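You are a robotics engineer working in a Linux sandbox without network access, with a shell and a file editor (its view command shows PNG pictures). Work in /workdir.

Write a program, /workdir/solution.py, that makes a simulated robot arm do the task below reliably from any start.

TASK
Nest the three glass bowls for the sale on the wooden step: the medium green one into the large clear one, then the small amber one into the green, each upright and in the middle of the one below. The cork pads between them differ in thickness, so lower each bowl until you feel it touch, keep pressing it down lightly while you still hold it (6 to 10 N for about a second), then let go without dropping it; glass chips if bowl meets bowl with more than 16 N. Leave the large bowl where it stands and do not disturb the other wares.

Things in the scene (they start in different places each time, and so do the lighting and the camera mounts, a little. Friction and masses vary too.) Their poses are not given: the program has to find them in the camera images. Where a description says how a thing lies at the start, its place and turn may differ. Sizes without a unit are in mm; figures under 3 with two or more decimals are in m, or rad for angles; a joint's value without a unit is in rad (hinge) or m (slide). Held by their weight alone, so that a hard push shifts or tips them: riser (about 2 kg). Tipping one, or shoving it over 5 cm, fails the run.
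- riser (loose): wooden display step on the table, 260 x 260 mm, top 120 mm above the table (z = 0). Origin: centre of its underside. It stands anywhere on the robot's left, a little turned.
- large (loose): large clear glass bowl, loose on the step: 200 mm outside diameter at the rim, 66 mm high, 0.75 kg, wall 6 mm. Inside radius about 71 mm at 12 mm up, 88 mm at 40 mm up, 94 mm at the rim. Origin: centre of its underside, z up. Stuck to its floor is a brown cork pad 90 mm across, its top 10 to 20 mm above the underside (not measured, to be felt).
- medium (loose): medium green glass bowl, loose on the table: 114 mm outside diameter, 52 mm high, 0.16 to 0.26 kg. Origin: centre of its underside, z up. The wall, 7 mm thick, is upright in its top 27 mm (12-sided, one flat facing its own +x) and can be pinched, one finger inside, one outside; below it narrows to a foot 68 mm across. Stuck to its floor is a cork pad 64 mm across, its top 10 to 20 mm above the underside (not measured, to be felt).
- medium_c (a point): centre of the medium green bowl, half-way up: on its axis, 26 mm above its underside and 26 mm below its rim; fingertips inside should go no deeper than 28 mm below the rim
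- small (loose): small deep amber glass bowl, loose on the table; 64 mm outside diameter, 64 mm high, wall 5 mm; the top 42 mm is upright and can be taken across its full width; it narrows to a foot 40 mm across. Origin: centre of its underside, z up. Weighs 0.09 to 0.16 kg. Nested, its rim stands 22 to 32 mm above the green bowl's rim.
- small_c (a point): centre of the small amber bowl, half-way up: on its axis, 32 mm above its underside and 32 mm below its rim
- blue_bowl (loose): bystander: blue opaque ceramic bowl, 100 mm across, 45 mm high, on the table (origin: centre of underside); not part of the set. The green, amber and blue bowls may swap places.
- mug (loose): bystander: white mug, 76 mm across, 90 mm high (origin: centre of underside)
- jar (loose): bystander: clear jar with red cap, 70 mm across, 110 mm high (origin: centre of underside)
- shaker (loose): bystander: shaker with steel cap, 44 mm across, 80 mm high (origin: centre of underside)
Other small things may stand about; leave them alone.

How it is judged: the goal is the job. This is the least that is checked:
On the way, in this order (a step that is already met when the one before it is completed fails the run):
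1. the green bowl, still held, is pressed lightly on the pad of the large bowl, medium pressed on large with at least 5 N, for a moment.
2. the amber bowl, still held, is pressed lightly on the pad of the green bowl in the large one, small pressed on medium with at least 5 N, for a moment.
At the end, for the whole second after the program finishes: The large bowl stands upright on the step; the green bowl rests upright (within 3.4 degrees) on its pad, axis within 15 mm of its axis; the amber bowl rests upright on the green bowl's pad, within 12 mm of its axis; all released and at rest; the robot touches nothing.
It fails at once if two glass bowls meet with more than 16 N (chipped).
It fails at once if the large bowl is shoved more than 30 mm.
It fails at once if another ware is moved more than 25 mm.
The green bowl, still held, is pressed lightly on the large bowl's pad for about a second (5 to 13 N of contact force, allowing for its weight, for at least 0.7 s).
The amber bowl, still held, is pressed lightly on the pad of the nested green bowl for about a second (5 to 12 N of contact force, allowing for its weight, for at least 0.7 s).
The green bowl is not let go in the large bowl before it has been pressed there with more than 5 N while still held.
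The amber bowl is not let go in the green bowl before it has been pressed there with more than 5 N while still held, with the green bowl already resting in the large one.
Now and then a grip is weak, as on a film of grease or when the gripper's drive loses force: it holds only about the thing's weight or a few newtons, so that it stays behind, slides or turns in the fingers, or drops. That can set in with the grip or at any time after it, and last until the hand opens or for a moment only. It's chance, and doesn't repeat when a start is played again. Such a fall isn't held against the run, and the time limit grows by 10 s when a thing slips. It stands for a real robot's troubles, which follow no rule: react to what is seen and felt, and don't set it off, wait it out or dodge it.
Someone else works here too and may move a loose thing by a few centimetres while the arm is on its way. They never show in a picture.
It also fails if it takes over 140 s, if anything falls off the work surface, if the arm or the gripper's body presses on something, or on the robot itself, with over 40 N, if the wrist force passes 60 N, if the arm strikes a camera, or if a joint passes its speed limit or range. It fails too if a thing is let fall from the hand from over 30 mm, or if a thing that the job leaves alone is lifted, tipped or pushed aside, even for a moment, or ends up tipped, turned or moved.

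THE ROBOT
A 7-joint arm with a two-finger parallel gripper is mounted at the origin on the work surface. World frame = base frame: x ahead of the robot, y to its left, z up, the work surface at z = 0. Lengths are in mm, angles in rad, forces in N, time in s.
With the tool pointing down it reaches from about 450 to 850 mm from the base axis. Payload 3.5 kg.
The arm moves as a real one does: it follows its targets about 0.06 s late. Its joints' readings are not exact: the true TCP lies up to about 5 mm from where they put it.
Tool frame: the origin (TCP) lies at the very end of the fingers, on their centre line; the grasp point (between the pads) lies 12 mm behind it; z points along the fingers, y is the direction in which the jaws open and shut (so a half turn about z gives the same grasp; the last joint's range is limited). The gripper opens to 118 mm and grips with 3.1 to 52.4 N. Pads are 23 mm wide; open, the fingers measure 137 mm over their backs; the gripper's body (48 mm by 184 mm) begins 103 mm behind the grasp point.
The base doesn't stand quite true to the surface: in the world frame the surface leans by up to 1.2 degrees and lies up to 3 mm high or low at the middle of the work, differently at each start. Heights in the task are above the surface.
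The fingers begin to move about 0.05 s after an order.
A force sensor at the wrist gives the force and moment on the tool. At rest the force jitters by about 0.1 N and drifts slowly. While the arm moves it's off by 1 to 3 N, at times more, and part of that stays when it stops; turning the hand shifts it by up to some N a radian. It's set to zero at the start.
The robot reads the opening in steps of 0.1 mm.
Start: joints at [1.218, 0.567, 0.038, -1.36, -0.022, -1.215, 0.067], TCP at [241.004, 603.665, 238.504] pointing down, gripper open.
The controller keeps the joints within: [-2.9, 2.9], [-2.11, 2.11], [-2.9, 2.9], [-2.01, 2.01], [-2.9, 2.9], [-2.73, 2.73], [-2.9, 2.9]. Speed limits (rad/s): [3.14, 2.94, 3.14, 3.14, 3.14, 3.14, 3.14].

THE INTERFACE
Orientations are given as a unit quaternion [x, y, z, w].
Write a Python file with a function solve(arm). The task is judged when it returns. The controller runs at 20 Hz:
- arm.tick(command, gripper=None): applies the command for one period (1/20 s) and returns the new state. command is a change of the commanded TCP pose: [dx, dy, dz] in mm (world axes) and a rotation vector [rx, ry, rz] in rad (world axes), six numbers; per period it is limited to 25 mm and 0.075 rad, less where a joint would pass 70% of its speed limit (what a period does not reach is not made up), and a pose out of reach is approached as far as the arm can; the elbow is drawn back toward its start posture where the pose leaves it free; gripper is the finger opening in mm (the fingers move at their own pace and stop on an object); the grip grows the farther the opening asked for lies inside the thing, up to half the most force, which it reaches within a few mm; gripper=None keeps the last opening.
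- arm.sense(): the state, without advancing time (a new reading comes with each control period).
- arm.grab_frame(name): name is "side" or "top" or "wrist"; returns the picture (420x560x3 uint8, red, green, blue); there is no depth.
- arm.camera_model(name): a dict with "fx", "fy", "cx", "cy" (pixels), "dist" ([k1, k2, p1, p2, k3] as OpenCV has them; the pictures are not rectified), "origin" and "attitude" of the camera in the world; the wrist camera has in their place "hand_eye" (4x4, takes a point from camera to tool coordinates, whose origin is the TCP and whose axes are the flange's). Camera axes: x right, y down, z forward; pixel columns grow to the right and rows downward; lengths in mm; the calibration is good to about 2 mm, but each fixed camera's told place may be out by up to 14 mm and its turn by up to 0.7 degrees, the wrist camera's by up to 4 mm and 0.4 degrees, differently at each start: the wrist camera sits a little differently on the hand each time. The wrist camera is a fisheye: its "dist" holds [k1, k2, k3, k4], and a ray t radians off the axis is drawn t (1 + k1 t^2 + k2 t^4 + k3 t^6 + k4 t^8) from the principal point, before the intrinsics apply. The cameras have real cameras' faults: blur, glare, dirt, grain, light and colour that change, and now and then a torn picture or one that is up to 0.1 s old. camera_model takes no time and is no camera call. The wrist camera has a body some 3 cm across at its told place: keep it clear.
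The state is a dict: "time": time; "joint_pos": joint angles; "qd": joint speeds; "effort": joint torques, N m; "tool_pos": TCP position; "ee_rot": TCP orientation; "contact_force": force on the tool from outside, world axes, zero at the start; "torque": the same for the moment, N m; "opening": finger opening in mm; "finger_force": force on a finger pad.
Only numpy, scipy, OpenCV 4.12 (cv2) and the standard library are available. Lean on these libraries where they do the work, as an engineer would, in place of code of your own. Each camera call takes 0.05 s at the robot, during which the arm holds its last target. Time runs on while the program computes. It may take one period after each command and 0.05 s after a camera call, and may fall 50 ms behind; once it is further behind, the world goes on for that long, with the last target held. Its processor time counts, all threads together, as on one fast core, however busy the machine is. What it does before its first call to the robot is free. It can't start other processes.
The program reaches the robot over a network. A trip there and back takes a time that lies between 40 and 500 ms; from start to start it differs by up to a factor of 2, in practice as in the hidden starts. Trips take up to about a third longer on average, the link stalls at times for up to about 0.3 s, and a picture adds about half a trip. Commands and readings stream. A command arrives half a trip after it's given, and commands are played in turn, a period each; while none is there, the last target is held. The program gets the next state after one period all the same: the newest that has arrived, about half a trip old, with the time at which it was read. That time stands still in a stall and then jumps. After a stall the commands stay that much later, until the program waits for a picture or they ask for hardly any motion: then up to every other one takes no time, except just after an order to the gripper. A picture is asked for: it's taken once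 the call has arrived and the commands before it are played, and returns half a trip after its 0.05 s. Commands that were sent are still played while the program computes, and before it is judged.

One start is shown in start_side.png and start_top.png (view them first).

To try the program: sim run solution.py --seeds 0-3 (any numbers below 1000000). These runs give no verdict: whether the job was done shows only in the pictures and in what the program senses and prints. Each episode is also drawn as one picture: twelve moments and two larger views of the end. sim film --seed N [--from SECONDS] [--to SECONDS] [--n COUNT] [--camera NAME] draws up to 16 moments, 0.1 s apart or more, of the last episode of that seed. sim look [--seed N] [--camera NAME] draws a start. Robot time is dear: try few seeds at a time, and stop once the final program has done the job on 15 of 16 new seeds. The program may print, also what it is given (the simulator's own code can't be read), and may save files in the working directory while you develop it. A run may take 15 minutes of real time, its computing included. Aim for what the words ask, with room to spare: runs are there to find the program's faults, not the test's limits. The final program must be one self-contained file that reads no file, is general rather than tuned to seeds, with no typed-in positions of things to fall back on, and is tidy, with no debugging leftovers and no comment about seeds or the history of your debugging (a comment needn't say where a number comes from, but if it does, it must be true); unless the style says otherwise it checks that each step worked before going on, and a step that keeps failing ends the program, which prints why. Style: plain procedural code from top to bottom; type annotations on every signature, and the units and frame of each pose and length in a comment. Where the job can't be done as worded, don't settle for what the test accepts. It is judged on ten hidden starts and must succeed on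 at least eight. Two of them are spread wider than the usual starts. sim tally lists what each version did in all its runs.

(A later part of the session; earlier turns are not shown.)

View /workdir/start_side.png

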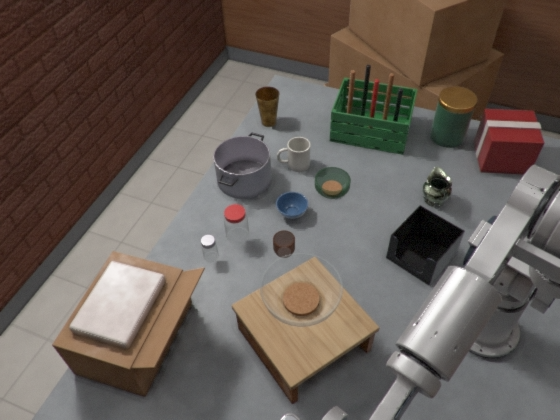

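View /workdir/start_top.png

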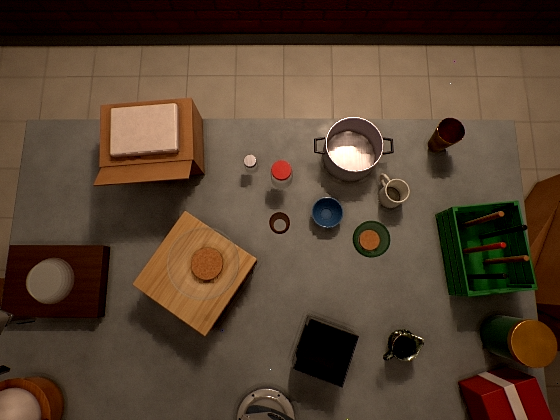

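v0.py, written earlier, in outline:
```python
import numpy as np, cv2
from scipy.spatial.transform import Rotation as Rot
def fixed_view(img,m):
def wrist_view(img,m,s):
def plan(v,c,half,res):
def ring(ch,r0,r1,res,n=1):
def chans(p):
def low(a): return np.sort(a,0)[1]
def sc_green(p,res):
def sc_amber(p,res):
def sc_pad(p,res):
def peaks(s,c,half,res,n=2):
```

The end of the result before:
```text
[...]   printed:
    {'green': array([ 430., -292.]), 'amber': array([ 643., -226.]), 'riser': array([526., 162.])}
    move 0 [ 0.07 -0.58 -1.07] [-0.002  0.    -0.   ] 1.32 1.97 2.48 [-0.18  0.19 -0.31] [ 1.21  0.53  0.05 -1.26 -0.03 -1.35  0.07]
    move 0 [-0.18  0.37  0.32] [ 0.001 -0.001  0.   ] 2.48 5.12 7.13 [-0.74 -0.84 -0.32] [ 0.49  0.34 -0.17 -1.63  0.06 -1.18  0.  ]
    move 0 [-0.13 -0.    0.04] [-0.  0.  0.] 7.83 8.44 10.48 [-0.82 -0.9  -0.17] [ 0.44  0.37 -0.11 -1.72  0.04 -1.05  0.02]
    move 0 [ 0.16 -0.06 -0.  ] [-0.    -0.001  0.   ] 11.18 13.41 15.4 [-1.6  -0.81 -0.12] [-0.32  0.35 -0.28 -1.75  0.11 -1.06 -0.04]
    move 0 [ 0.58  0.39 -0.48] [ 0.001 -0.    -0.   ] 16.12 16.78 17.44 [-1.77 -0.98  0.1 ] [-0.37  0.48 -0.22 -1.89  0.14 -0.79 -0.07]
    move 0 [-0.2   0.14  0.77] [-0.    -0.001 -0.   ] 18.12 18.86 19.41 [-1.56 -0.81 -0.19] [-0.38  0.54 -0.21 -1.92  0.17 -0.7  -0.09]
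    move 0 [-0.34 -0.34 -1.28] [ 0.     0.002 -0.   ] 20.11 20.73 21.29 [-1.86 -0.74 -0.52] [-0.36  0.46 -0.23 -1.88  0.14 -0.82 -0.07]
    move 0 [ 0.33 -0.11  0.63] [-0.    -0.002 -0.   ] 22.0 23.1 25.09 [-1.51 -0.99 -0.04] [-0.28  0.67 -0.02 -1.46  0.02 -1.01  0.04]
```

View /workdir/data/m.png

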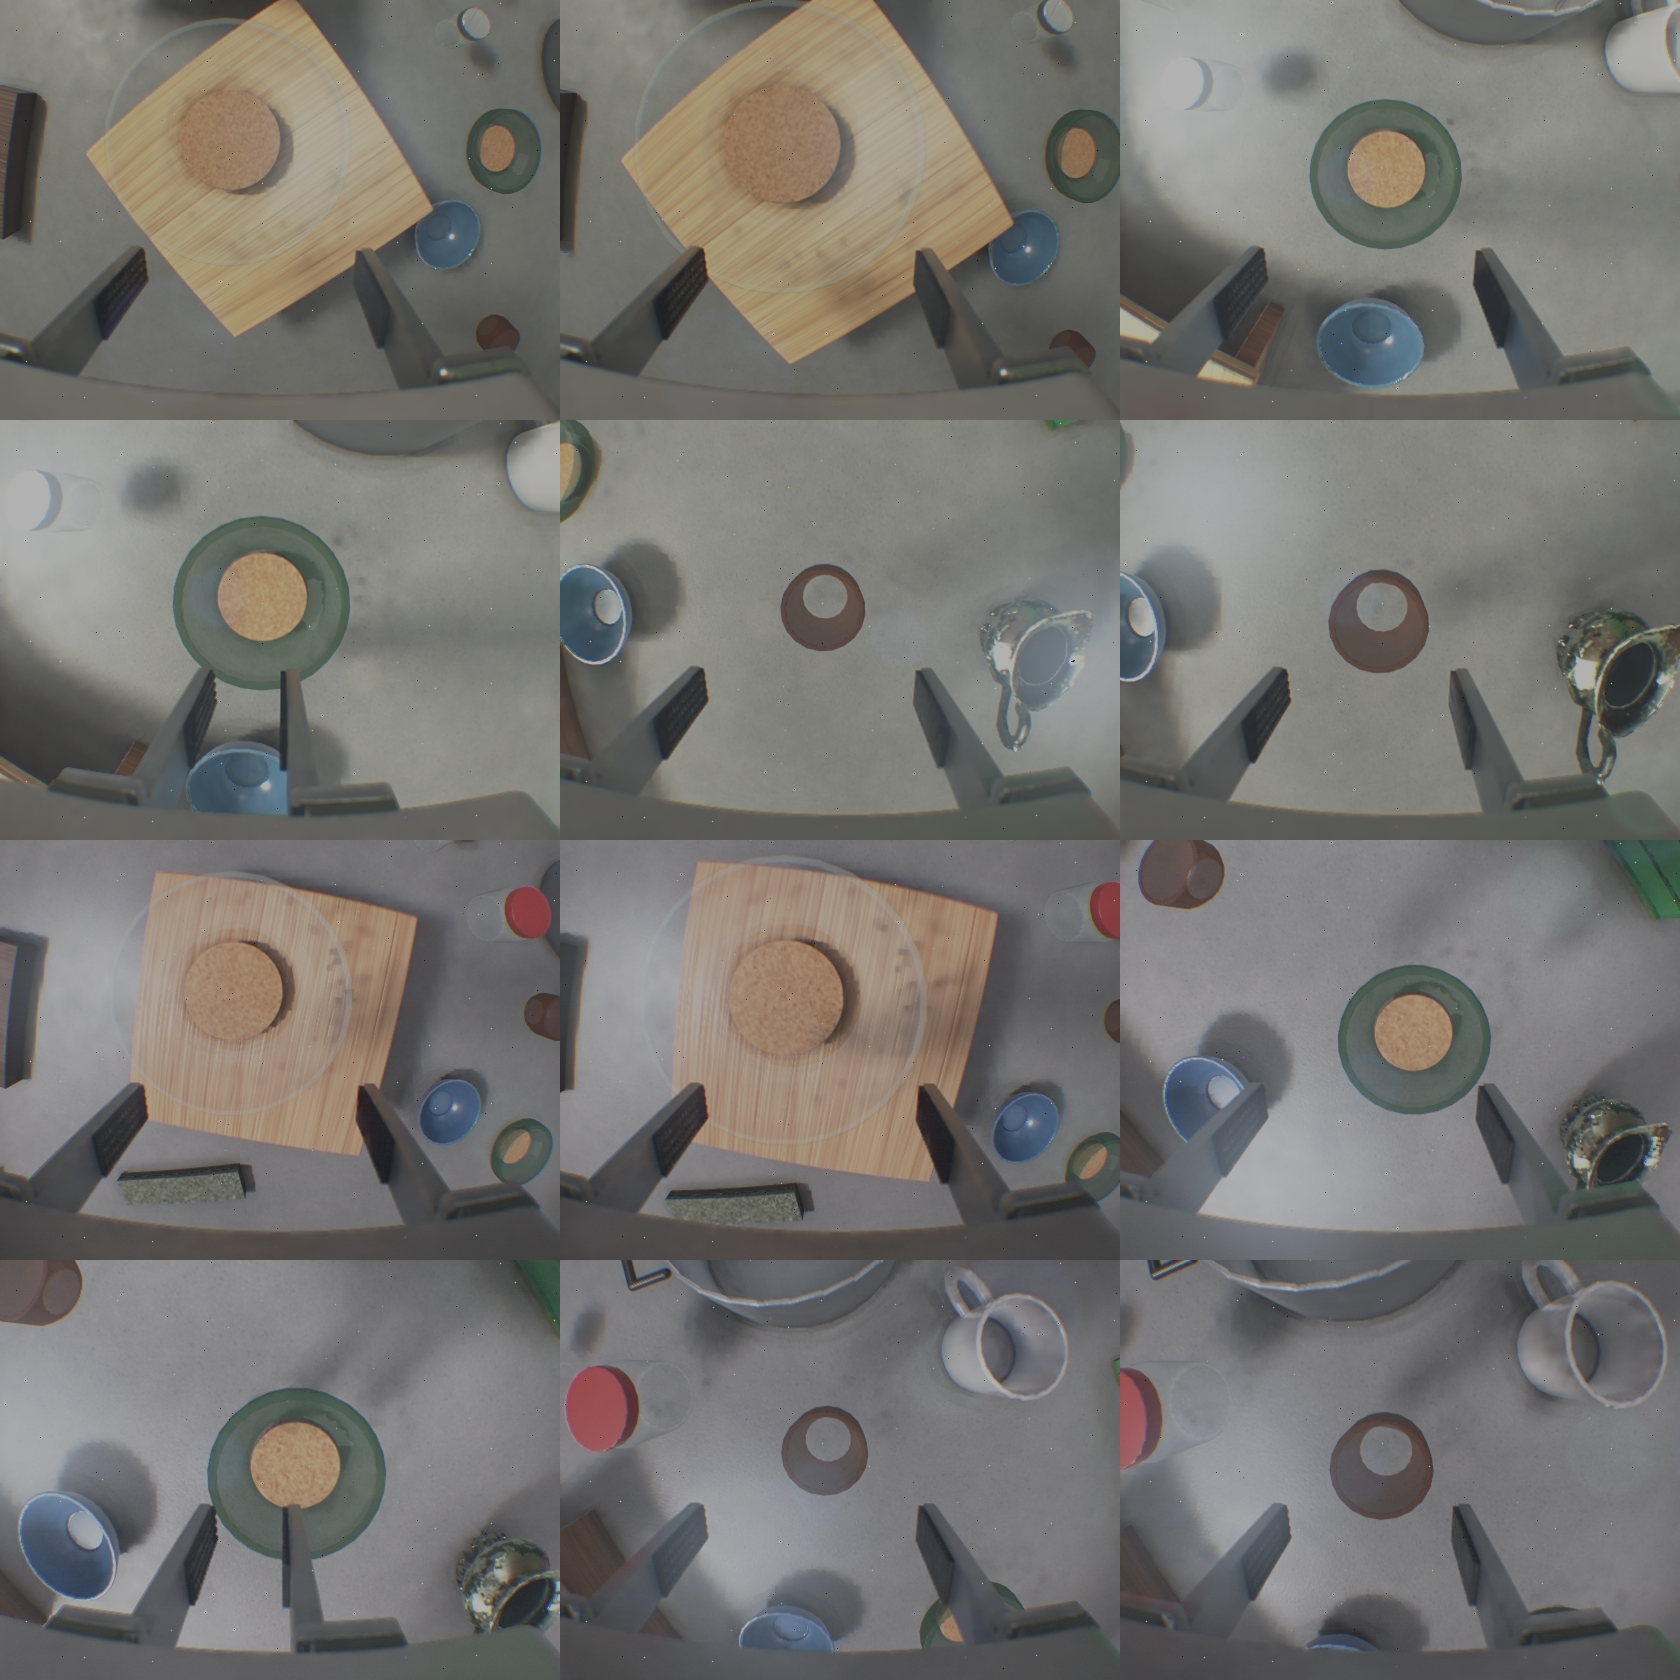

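```bash
cd /workdir; cat > t1.py <<'E'
from v0 import *
import pickle
from scipy.optimize import least_squares
def outline(v,c,r,feat,span,res=0.4):
    p=plan(v,c,(r+span+5,)*2,res); ch=cv2.GaussianBlur(feat(p),(0,0),1.5); n=p.shape[0]//2
    R=int((r+span)/res); pol=cv2.warpPolar(ch,(R,180),(n,n),R,cv2.INTER_LINEAR)
    g=-np.gradient(pol,axis=1); g[:,:int((r-span)/res)]=0; rr=g.argmax(1)*res; a=np.radians(np.arange(180)*2)
    return p,a,rr
T=[]
for k in (0,1):
    D=pickle.load(open(f'data/q{k}.pkl','rb'))
    for n,z,r,sc,feat in (('green130',52,57,sc_green,lambda p:-chans(p)[0]-0.3*chans(p)[2]),('green90',52,57,sc_green,lambda p:-chans(p)[0]-0.3*chans(p)[2]),('green140',52,57,sc_green,lambda p:-chans(p)[0]-0.3*chans(p)[2]),('amber140',64,32,sc_amber,lambda p:chans(p)[0]-0.3*chans(p)[2]),('amber95',64,32,sc_amber,lambda p:chans(p)[0]-0.3*chans(p)[2])):
        v=D[n]; c=(*D['P'][n[:5]],z); pk=peaks(sc(plan(v,c,(130,130),2.),2.),c,None,2.); c=np.array([*pk[0][:2],z],float)
        for it in range(3):
            p,a,rr=outline(v,c,r,feat,10 if it==0 else 4); x,y=rr*np.cos(a),rr*np.sin(a)
            f=least_squares(lambda q:np.hypot(x-q[0],y-q[1])-q[2],[0,0,r],loss='cauchy',f_scale=.7); c[:2]+=f.x[:2]
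        res=np.clip(f.fun,-1.5,1.5); H=[abs((res*np.exp(1j*m*a)).mean())*2 for m in range(1,30)]
        print(n,pk,c.round(1),f.x.round(2),'std',res.std().round(2),'harm',np.argmax(H)+1,np.round(max(H),2),'h12',round(H[11],2),np.degrees(np.angle((res*np.exp(12j*a)).mean())/12).round(1))
        T.append(cv2.resize(p[...,::-1],(380,380)))
cv2.imwrite('data/m.png',np.vstack([np.hstack(T[:5]),np.hstack(T[5:])]))
E
python3 t1.py
```

View /workdir/data/m.png

```text
green130 [(635, -142, 0.09), (765, -256, 0.0)] [ 638.2 -144.2   52. ] [-1.000e-02  0.000e+00  5.603e+01] std 0.13 harm 28 0.08 h12 0.0 10.9
green90 [(639, -138, 0.08), (767, -66, 0.0)] [ 638.6 -143.3   52. ] [ 0.   -0.   56.31] std 0.35 harm 18 0.13 h12 0.11 -8.2
green140 [(637, -140, 0.09), (767, -266, 0.01)] [ 638.  -143.5   52. ] [-1.000e-02  0.000e+00  5.605e+01] std 0.14 harm 28 0.1 h12 0.01 -13.9
amber140 [(354, -279, 0.12), (392, -313, 0.0)] [ 354.7 -277.9   64. ] [-1.000e-02 -1.000e-02  3.109e+01] std 0.66 harm 2 0.69 h12 0.04 4.3
amber95 [(356, -279, 0.09), (392, -315, 0.0)] [ 355.3 -277.7   64. ] [-0.000e+00 -1.000e-02  3.095e+01] std 0.67 harm 2 0.7 h12 0.02 11.5
green130 [(396, -304, 0.09), (440, -380, 0.0)] [ 398.3 -306.9   52. ] [ 1.000e-02 -1.000e-02  5.755e+01] std 0.26 harm 2 0.25 h12 0.01 -6.8
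green90 [(398, -304, 0.08), (364, -222, 0.0)] [ 398.3 -306.8   52. ] [1.000e-02 0.000e+00 5.793e+01] std 0.48 harm 2 0.33 h12 0.02 -10.1
green140 [(398, -304, 0.08), (438, -382, 0.0)] [ 398.5 -307.1   52. ] [ 1.00e-02 -1.00e-02  5.76e+01] std 0.46 harm 2 0.23 h12 0.1 13.7
amber140 [(629, -232, 0.05), (717, -320, 0.0)] [ 631.6 -230.1   64. ] [-0.00e+00 -3.00e-02  3.19e+01] std 0.67 harm 2 0.7 h12 0.04 -1.8
amber95 [(631, -228, 0.06), (731, -326, 0.0)] [ 631.1 -229.8   64. ] [-1.000e-02  2.000e-02  3.183e+01] std 0.68 harm 2 0.69 h12 0.04 1.1
```

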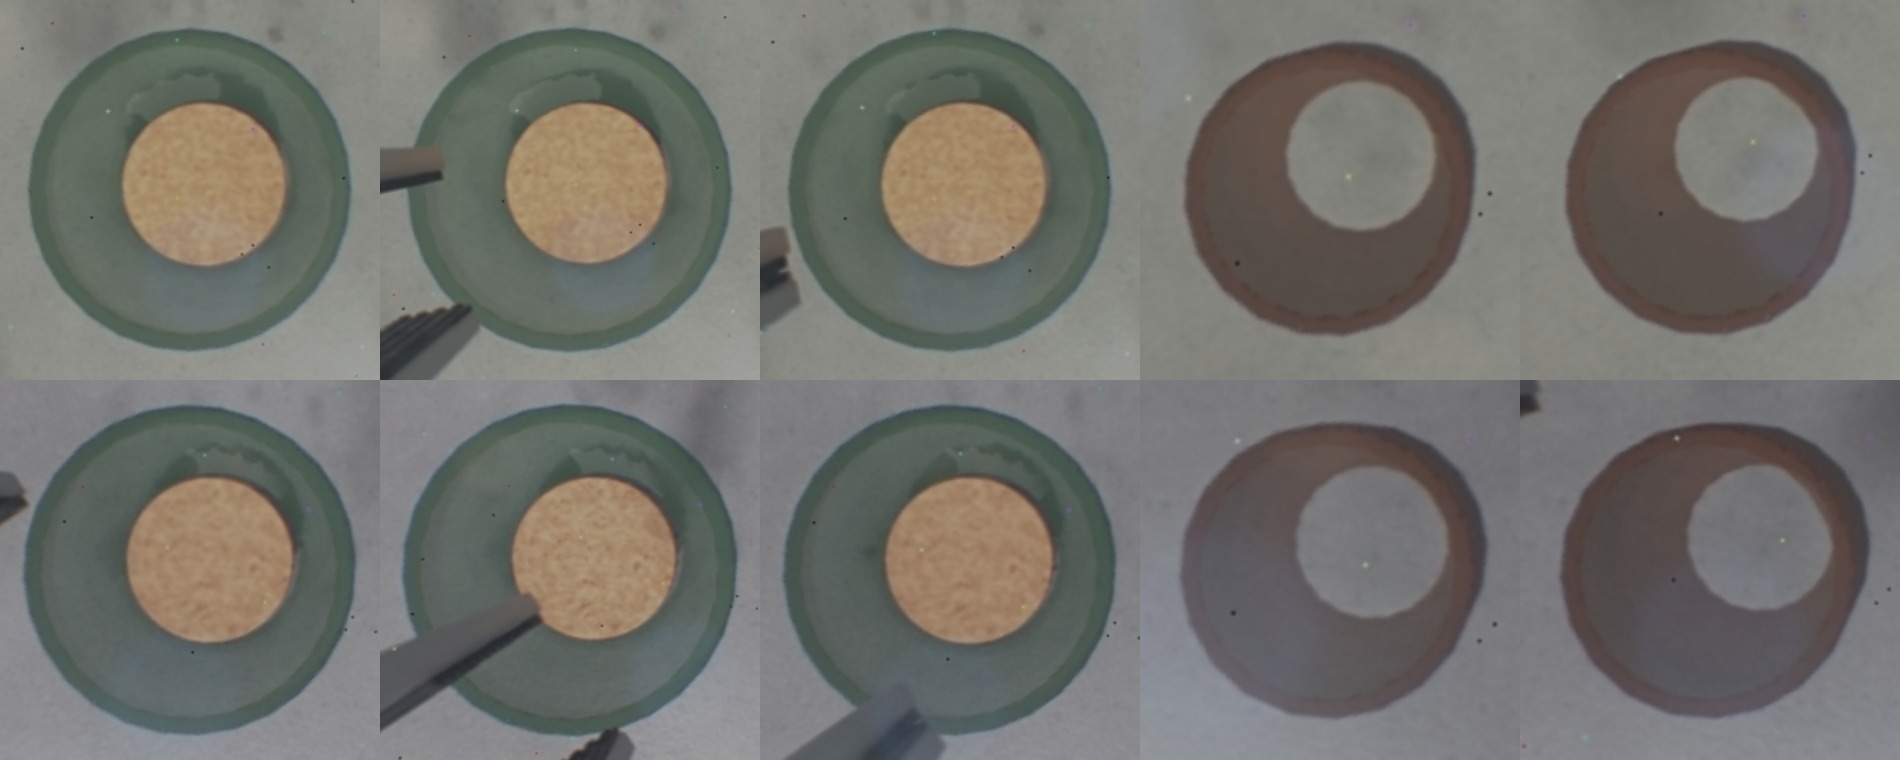

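```bash
cd /workdir; sed '/^if __name__/,/imwrite/d' v0.py > probe.py; cat >> probe.py <<'E'
import pickle,os
from scipy.optimize import least_squares
def outline(v,c,r,feat,span,res=0.4):
    p=plan(v,c,(r+span+5,)*2,res); ch=cv2.GaussianBlur(feat(p),(0,0),1.5); n=p.shape[0]//2
    R=int((r+span)/res); pol=cv2.warpPolar(ch,(R,180),(n,n),R,cv2.INTER_LINEAR)
    g=-np.gradient(pol,axis=1); g[:,:int((r-span)/res)]=0; rr=g.argmax(1)*res; a=np.radians(np.arange(180)*2)
    return p,a,rr
def fit(v,c,r,feat,sc):
    c=np.array([*peaks(sc(plan(v,c,(110,110),2.),2.),c,None,2.)[0][:2],c[2]],float)
    for it in range(2):
        p,a,rr=outline(v,c,r,feat,10 if it==0 else 4); x,y=rr*np.cos(a),rr*np.sin(a)
        f=least_squares(lambda q:np.hypot(x-q[0],y-q[1])-q[2],[0,0,r],loss='cauchy',f_scale=.7); c[:2]+=f.x[:2]
    print('fit',c,f.x[2],'z by size',v['o'][2]+(c[2]-v['o'][2])*r/f.x[2]); return c
FG=lambda p:-chans(p)[0]-0.3*chans(p)[2]
FA=lambda p:chans(p)[0]-0.3*chans(p)[2]
def down(yaw): return Rot.from_euler('z',yaw)*Rot.from_euler('x',np.pi)
def move(arm,p,yaw,g=None,v=300):
    s=arm.sense(); d=np.array(p)-s['tool_pos']; r=(down(yaw)*Rot.from_quat(s['ee_rot']).inv()).as_rotvec()
    T=max(1.5*np.linalg.norm(d)/v,1.5*np.linalg.norm(r)/1.0,0.6); n=int(T*20)+1
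    u=np.linspace(0,1,n+1); u=np.diff(3*u**2-2*u**3); t0=s['time']; F=[]
    for k in u: s=arm.tick([*(d*k),*(r*k)],g); F.append(s['contact_force'][2])
    for i in range(14): s=arm.tick([0]*6); F.append(s['contact_force'][2])
    print('move',np.round(p),np.round(np.array(p)-s['tool_pos'],2),round(s['time'],2),np.round(s['contact_force'],2),np.round(s['torque'],3),'fz',np.round([min(F),max(F)],1),s['opening'],round(s['finger_force'],1))
def log(s): print(f"{s['time']:.2f} z{s['tool_pos'][2]:.2f} F{np.round(s['contact_force'],1)} o{s['opening']:.1f} ff{s['finger_force']:.1f}")
def press(arm,v,zmin):
    f0=np.mean([arm.tick([0]*6)['contact_force'][2] for i in range(5)]); L=[]
    while True:
        s=arm.tick([0,0,-v/20,0,0,0]); L.append(s)
        if s['contact_force'][2]-f0>1.5 or s['tool_pos'][2]<zmin: break
    print('f0',f0,'fz',np.round([x['contact_force'][2] for x in L[::6]],1))
    for x in L[-6:]: log(x)
    for i in range(16):
        s=arm.tick([0]*6)
        if i%2: log(s)
    for j in range(12):
        e=s['contact_force'][2]-f0
        if e>8: break
        arm.tick([0,0,-.2,0,0,0])
        for i in range(13): s=arm.tick([0]*6)
        print('step',end=' ');log(s)
    for i in range(20):
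        s=arm.tick([0]*6)
        if i%5==4: log(s)
def solve(arm):
    D={}
    for n in('top',): D[n]=fixed_view(arm.grab_frame(n),arm.camera_model(n))
    v=D['top']; P={}
    for n,f,z in(('green',sc_green,35),('amber',sc_amber,40)):
        c=(550,-100,z); P[n]=np.array(peaks(f(plan(v,c,(350,550),3.),3.),c,None,3.)[0][:2],float)
    P['riser']=find_riser(v)[1]; print(P); D['P']=P
    def snap(n):
        im=arm.grab_frame('wrist'); s=arm.tick([0]*6); D[n]=wrist_view(im,arm.camera_model('wrist'),s); D[n]['s']=s; return D[n]
    def scp(p,res):
        red,warm,lum=chans(p); f=red-lum
        s=np.sort(ring(f,35,45,res,8)-ring(f,49,62,res,8),0)[:6].mean(0); s[:15]=s[-15:]=s[:,:15]=s[:,-15:]=-9; return s
    s=arm.sense(); move(arm,[*s['tool_pos'][:2],300],1.19)
    b=np.arctan2(P['riser'][1],P['riser'][0]); move(arm,[*P['riser'],260],b)
    L=fit(snap('pad'),(*P['riser'],135),45,lambda p:chans(p)[0]-.3*chans(p)[2],scp)
    a=np.arctan2(P['green'][1],P['green'][0]); y=lambda a:np.array([np.sin(a),-np.cos(a),0]); x=lambda a:np.array([np.cos(a),np.sin(a),0]); Z=np.array([0,0,1.])
    g=np.array([*P['green'],52]); move(arm,g-53*y(a)+200*Z,a,36); move(arm,g-53*y(a)+78*Z,a)
    g=fit(snap('g1'),g,57,FG,sc_green); move(arm,g-53*y(a)+22*Z,a); g=fit(snap('g2'),g,57,FG,sc_green)
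    move(arm,g-53*y(a)+22*Z,a); move(arm,g-53*y(a)-19*Z,a,v=80); snap('g3')
    for i in range(26):
        s=arm.tick([0]*6,0)
        if i%2: log(s)
    move(arm,g-53*y(a),a,v=60); h=fit(snap('g4'),g+19*Z,57,FG,sc_green); off=Rot.from_euler('z',-a).apply(h-D['g4']['s']['tool_pos']); print('off',off)
    move(arm,g-53*y(a)+190*Z,a,v=200); T=L-Rot.from_euler('z',b).apply(off); T[2]=242
    move(arm,T-80*x(b),b,v=200); snap('g5'); move(arm,T,b); snap('g6'); T[2]=185; move(arm,T,b,v=100); snap('g7')
    press(arm,2,150)
    for i in range(20):
        s=arm.tick([0]*6,25)
        if i%2: log(s)
    T[2]=250; move(arm,T,b,v=100); move(arm,[*L[:2],250],b,90); G=fit(snap('g8'),L+52*Z,57,FG,sc_green)
    a=np.arctan2(P['amber'][1],P['amber'][0]); g=np.array([*P['amber'],64]); move(arm,g+190*Z,a); move(arm,g+70*Z,a); g=fit(snap('a1'),g,32,FA,sc_amber)
    move(arm,g+22*Z,a); g=fit(snap('a2'),g,32,FA,sc_amber); move(arm,g+22*Z,a); move(arm,g-20*Z,a,v=80)
    for i in range(26):
        s=arm.tick([0]*6,50)
        if i%2: log(s)
    move(arm,g,a,v=60); snap('a4'); move(arm,g+195*Z,a,v=200); T=G.copy(); T[2]=259
    move(arm,T-80*x(b),b,v=200); snap('a5'); move(arm,T,b); snap('a6'); T[2]=213; move(arm,T,b,v=100); snap('a7'); press(arm,2,175)
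    for i in range(20): s=arm.tick([0]*6,76)
    T[2]=270; move(arm,T,b,v=100); snap('a8')
    k=len([f for f in os.listdir('data') if f.startswith('r')])
    pickle.dump(D,open(f'data/r{k}.pkl','wb'))
E
sim run probe.py --seeds 8;  python3 -c "
import pickle,cv2,numpy as np
D=pickle.load(open(f'data/r0.pkl','rb')); im=[D[n]['img'][...,::-1] for n in 'g2 g3 g4 g5 g6 g7 g8 a2 a4 a5 a6 a8'.split()]
cv2.imwrite('data/m.png',np.vstack([np.hstack(im[i:i+3]) for i in range(0,12,3)]))"
```

View /workdir/data/m.png

```text
seed 8: ran (93.1 s, 0.25 s of it while the program computed)
  peaks (forces smoothed over 0.04 s; joint_speed as a share of its limit): {'wrist_N': 8.81, 'joint_speed': 0.21}; upsets: ['medium was moved 16 mm at 8.4 s']
  printed:
    {'green': array([508., -22.]), 'amber': array([ 415., -340.]), 'riser': array([460., 276.])}
    move [241. 603. 300.] [-0.21 -0.45 -1.54] 2.08 [ 0.07  0.12 -0.07] [-0.006 -0.01  -0.014] fz [-1.3  1.9] 117.971 0.0
    move [460. 276. 260.] [-0.55  2.28  0.66] 4.76 [-0.62  1.5  -0.41] [-0.009  0.004 -0.001] fz [-2.3  2.3] 117.971 0.0
    fit [437.17832509 259.7396215  135.        ] 46.54783113357867 z by size 145.2762311027971
    move [510.  31. 252.] [ 0.16 -0.55  0.69] 7.55 [-0.66  2.36  0.34] [ 0.008 -0.002 -0.024] fz [-1.   2.4] 36.043 0.0
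    move [510.  31. 130.] [-0.8   1.28 -1.94] 8.81 [-0.51  2.76  0.13] [ 0.004  0.019 -0.04 ] fz [-2.2  2.3] 36.043 0.0
    fit [511.23861734   2.94690742  52.        ] 56.84576624537036 z by size 51.28204707602356
    move [514.  56.  74.] [ 0.46 -0.28  1.83] 10.86 [-0.71  2.37  0.19] [ 0.001  0.009 -0.029] fz [-0.8  2.3] 36.043 0.0
    fit [511.27588025   2.94847885  52.        ] 57.16635552034808 z by size 52.6011274466359
    move [514.  56.  74.] [-0.23 -0.5  -0.04] 13.05 [-0.62  2.4  -0.02] [ 0.001  0.003 -0.013] fz [-0.1  0.1] 36.043 0.0
    move [514.  56.  33.] [0.4  1.28 0.31] 14.52 [-0.61  2.44  0.09] [ 0.001  0.011 -0.033] fz [-0.8  1. ] 36.043 0.0
    15.32 z32.57 F[-0.6  2.4  0.2] o36.0 ff0.0
    15.39 z32.57 F[-0.7  2.4  0.2] o36.0 ff0.0
    15.50 z32.57 F[-0.7  2.5  0.3] o36.0 ff0.0
    15.57 z32.57 F[-0.6  2.4  0.2] o36.0 ff0.0
    15.68 z32.57 F[-0.6  2.5  0.1] o26.6 ff0.0
    15.81 z32.56 F[2.3 1.  3. ] o6.9 ff26.2
    15.92 z32.54 F[-0.7  2.6  4.4] o6.9 ff26.2
    16.01 z32.54 F[-0.7  2.5  4.1] o6.9 ff26.2
    16.12 z32.55 F[-0.8  2.6  4. ] o6.9 ff26.2
    16.20 z32.55 F[-0.7  2.6  4. ] o6.9 ff26.2
    16.30 z32.55 F[-0.8  2.6  4. ] o6.9 ff26.2
    16.42 z32.55 F[-0.7  2.6  4.1] o6.9 ff26.2
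    16.46 z32.55 F[-0.7  2.7  4.1] o6.9 ff26.2
    move [514.  56.  52.] [-0.08  0.01 -0.91] 17.86 [-0.92  2.63 -2.37] [ 0.12   0.001 -0.021] fz [-2.5  4.1] 6.916 26.2
    fit [509.44697686   3.9367614   71.        ] 58.12628877790722 z by size 74.24135029052258
    off [ -2.1579659  -51.91423222  17.96651434]
    move [514.  56. 242.] [-0.3  -0.25  0.32] 20.52 [-1.01  2.25 -2.53] [ 0.107 -0.003 -0.019] fz [-3.3  0.2] 6.916 26.2
    move [344. 264. 242.] [ 1.98 -1.47  0.14] 23.3 [-0.83  1.42 -2.11] [ 0.135  0.083 -0.022] fz [-3.6 -1.3] 6.916 26.2
    move [412. 305. 242.] [ 0.08 -0.57  1.05] 25.46 [-0.66  1.24 -2.11] [ 0.09   0.059 -0.024] fz [-3.2 -0.1] 6.916 26.2
    move [412. 305. 185.] [ 0.89 -0.29  0.05] 27.71 [-0.85  1.12 -1.97] [ 0.08   0.063 -0.013] fz [-2.9 -0.1] 6.916 26.2
    f0 -2.0598986574712934 fz [-1.9 -1.7 -2.1 -2.4 -2.  -1.9 -2.  -2.1 -1.9 -2.6 -1.9 -2.2 -2.1 -2.2
     -2.1 -2.2 -2.  -2.1 -1.8 -1.9 -1.9 -2.  -1.8 -2.  -2.  -1.8 -2.  -2.
     -1.6 -2.  -2.  -2.  -1.9 -1.9 -1.9]
    38.79 z165.94 F[-0.7  0.9 -2. ] o6.9 ff26.2
    38.83 z165.85 F[-0.7  1.1 -1.9] o6.9 ff26.2
    38.88 z165.72 F[-0.6  0.8 -2.1] o6.9 ff26.2
    39.02 z165.34 F[-0.8  0.9 -1.7] o6.9 ff26.2
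    39.08 z165.28 F[-0.8  1.2 -1.1] o6.9 ff26.2
    39.12 z165.24 F[-1.   1.2 -0.5] o6.9 ff26.2
    39.19 z165.21 F[-1.2  1.3  0.1] o6.9 ff26.2
    39.29 z165.14 F[-1.7  1.4  2.3] o6.9 ff26.2
    39.38 z165.08 F[-2.3  1.5  4.3] o6.9 ff26.2
    39.51 z164.98 F[-3.1  1.7  7.4] o6.9 ff26.2
    39.62 z164.97 F[-3.1  1.7  7.7] o6.9 ff26.2
    39.70 z164.97 F[-3.3  1.7  7.7] o6.9 ff26.2
    39.80 z164.97 F[-3.2  1.7  7.6] o6.9 ff26.2
    39.80 z164.97 F[-3.2  1.7  7.6] o6.9 ff26.2
    40.16 z164.97 F[-3.2  1.7  7.4] o6.9 ff26.2
    40.42 z164.98 F[-3.3  1.7  7.4] o6.9 ff26.2
    40.67 z164.98 F[-3.2  1.8  7.2] o6.9 ff26.2
    40.92 z164.98 F[-3.2  1.7  7.2] o6.9 ff26.2
    40.97 z164.99 F[-3.1  1.8  7.2] o6.9 ff26.2
    41.11 z164.99 F[-3.2  1.8  7.1] o6.9 ff26.2
    41.23 z164.99 F[-3.1  1.9  7.1] o6.9 ff26.2
    41.33 z164.99 F[-3.2  1.8  7.1] o6.9 ff26.2
    41.42 z164.76 F[-1.1  1.6  0. ] o13.3 ff0.0
    41.48 z164.43 F[-0.9  1.2  0.1] o21.4 ff0.0
    41.62 z164.21 F[-0.8  1.1 -0. ] o24.9 ff0.0
    41.69 z164.21 F[-0.8  1.1 -0.1] o25.0 ff0.0
    41.79 z164.21 F[-0.9  1.2 -0. ] o25.0 ff0.0
    41.91 z164.21 F[-0.8  1.1 -0.1] o25.0 ff0.0
    move [412. 305. 250.] [ 0.07  0.32 -0.6 ] 43.91 [-0.8   1.26  0.12] [ 0.003 -0.001 -0.006] fz [-1.3  0.6] 25.004 0.0
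    move [437. 260. 250.] [-0.53  0.93  0.31] 45.21 [-0.84  1.14  0.15] [ 0.007  0.014 -0.014] fz [-1.2  2.2] 90.04100000000001 0.0
    fit [437.64212727 261.96417734 187.        ] 56.18427857049624 z by size 183.40047499053432
    move [ 415. -340.  254.] [-0.92  0.    2.04] 49.62 [ 0.53  3.51 -0.64] [ 0.01  -0.007 -0.011] fz [-2.2  3.6] 90.04100000000001 0.0
    move [ 415. -340.  134.] [ 1.03  0.4  -2.66] 50.96 [ 0.03  3.18 -0.4 ] [0.006 0.014 0.   ] fz [-2.2  3.2] 90.04100000000001 0.0
    fit [ 416.61647698 -325.68176745   64.        ] 32.11018914317175 z by size 64.88194213739075
    move [ 417. -326.   86.] [ 0.46 -0.01  0.93] 53.14 [ 0.2   3.19 -0.03] [ 0.012 -0.01  -0.024] fz [-0.5  1.4] 90.04100000000001 0.0
    fit [ 415.82589031 -325.41819837   64.        ] 32.02860703936946 z by size 64.18490084311401
    move [ 416. -325.   86.] [ 0.55  1.31 -0.21] 55.25 [0.09 3.36 0.04] [ 0.009  0.001 -0.011] fz [-0.3  0.1] 90.04100000000001 0.0
    move [ 416. -325.   44.] [ 0.22 -0.04  0.5 ] 56.74 [0.11 3.31 0.02] [ 0.013  0.012 -0.014] fz [-0.1  1.6] 90.04100000000001 0.0
    56.84 z43.50 F[ 0.2  3.2 -0.1] o90.0 ff0.0
    56.98 z43.49 F[0.2 3.3 0.1] o90.0 ff0.0
    57.06 z43.50 F[0.1 3.2 0.1] o90.0 ff0.0
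    57.15 z43.49 F[0.1 3.2 0.1] o90.0 ff0.0
    57.27 z43.50 F[0.2 3.2 0. ] o77.4 ff0.0
    57.37 z43.50 F[0.2 3.4 0.3] o63.8 ff26.2
    57.48 z43.50 F[0.2 3.3 0.3] o63.8 ff26.2
    57.54 z43.49 F[0.2 3.4 0.2] o63.8 ff26.2
    57.62 z43.50 F[0.3 3.3 0.3] o63.8 ff26.2
    57.71 z43.50 F[0.2 3.4 0.3] o63.8 ff26.2
    57.81 z43.50 F[0.2 3.3 0.3] o63.8 ff26.2
    57.95 z43.50 F[0.2 3.3 0.3] o63.8 ff26.2
    58.08 z43.50 F[0.2 3.3 0.2] o63.8 ff26.2
    move [ 416. -325.   64.] [-0.27 -0.02 -0.74] 59.42 [ 0.11  3.3  -1.05] [ 0.019  0.016 -0.023] fz [-1.9  0.3] 63.84000000000001 26.2
    move [ 416. -325.  259.] [-0.54  0.4   0.03] 62.25 [ 0.23  3.62 -1.24] [-0.005  0.011 -0.007] fz [-2.8  0.9] 63.84000000000001 26.2
    move [369. 221. 259.] [ 0.04 -0.16  0.07] 67.1 [-0.54  0.79 -1.19] [-0.004  0.014 -0.019] fz [-3.   1.3] 63.84000000000001 26.2
    move [438. 262. 259.] [ 0.72 -0.99  1.36] 69.13 [-0.66  0.86 -1.01] [-0.     0.004 -0.013] fz [-2.9 -0.9] 63.84000000000001 26.2
    move [438. 262. 213.] [ 0.59 -0.05  0.3 ] 71.23 [-0.81  0.96 -1.01] [ 0.01   0.009 -0.013] fz [-1.8 -0. ] 63.84000000000001 26.2
    f0 -1.0016965683127024 fz [-1.1 -0.9 -1.2 -1.1 -1.1 -1.  -0.9 -0.9 -1.  -0.9 -1.1 -0.9 -0.9 -0.6
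     -1.2 -1.  -0.8 -1.  -1.1 -1.2 -1.  -1.  -1.  -0.9 -1.3 -1.1 -1.  -1.1
     -1.  -0.9 -1.  -1.1 -1.1 -0.9 -1.  -0.9 -1.  -0.7 -1.  -1.  -1.  -0.9
     -1.  -0.8 -1.1 -0.9  1.3]
    85.79 z186.69 F[-0.6  1.3 -1. ] o63.8 ff26.2
    85.84 z186.59 F[-0.5  1.1 -0.9] o63.8 ff26.2
    85.89 z186.49 F[-0.5  1.  -1. ] o63.8 ff26.2
    85.94 z186.39 F[-0.6  1.2 -1.1] o63.8 ff26.2
    85.99 z186.30 F[-0.6  1.1 -0.4] o63.8 ff26.2
    86.04 z186.24 F[-0.7  1.   1.3] o63.8 ff26.2
    86.14 z186.19 F[-1.1  1.   3. ] o63.8 ff26.2
    86.24 z186.16 F[-1.4  1.   5.4] o63.8 ff26.2
    86.31 z186.14 F[-1.6  0.7  7. ] o63.8 ff26.2
    86.44 z186.12 F[-2.   0.8  8.6] o63.8 ff26.2
    86.51 z186.12 F[-2.   0.8  8.5] o63.8 ff26.2
    86.61 z186.12 F[-2.   0.7  8.5] o63.8 ff26.2
    86.73 z186.12 F[-1.9  0.8  8.4] o63.8 ff26.2
    86.83 z186.12 F[-2.   0.7  8.4] o63.8 ff26.2
    87.07 z186.12 F[-2.   0.8  8.3] o63.8 ff26.2
    87.34 z186.12 F[-2.   0.7  8.2] o63.8 ff26.2
    87.58 z186.13 F[-2.   0.8  8.1] o63.8 ff26.2
    87.82 z186.13 F[-1.9  0.8  8. ] o63.8 ff26.2
    move [438. 262. 270.] [ 0.4  -1.08 -0.58] 90.83 [-0.61  0.98 -0.2 ] [-0.007  0.    -0.011] fz [-1.2  1.1] 75.94300000000001 0.0
seed 8 drawn, picture: /workdir/pics/film_4_8.png
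1 run
```

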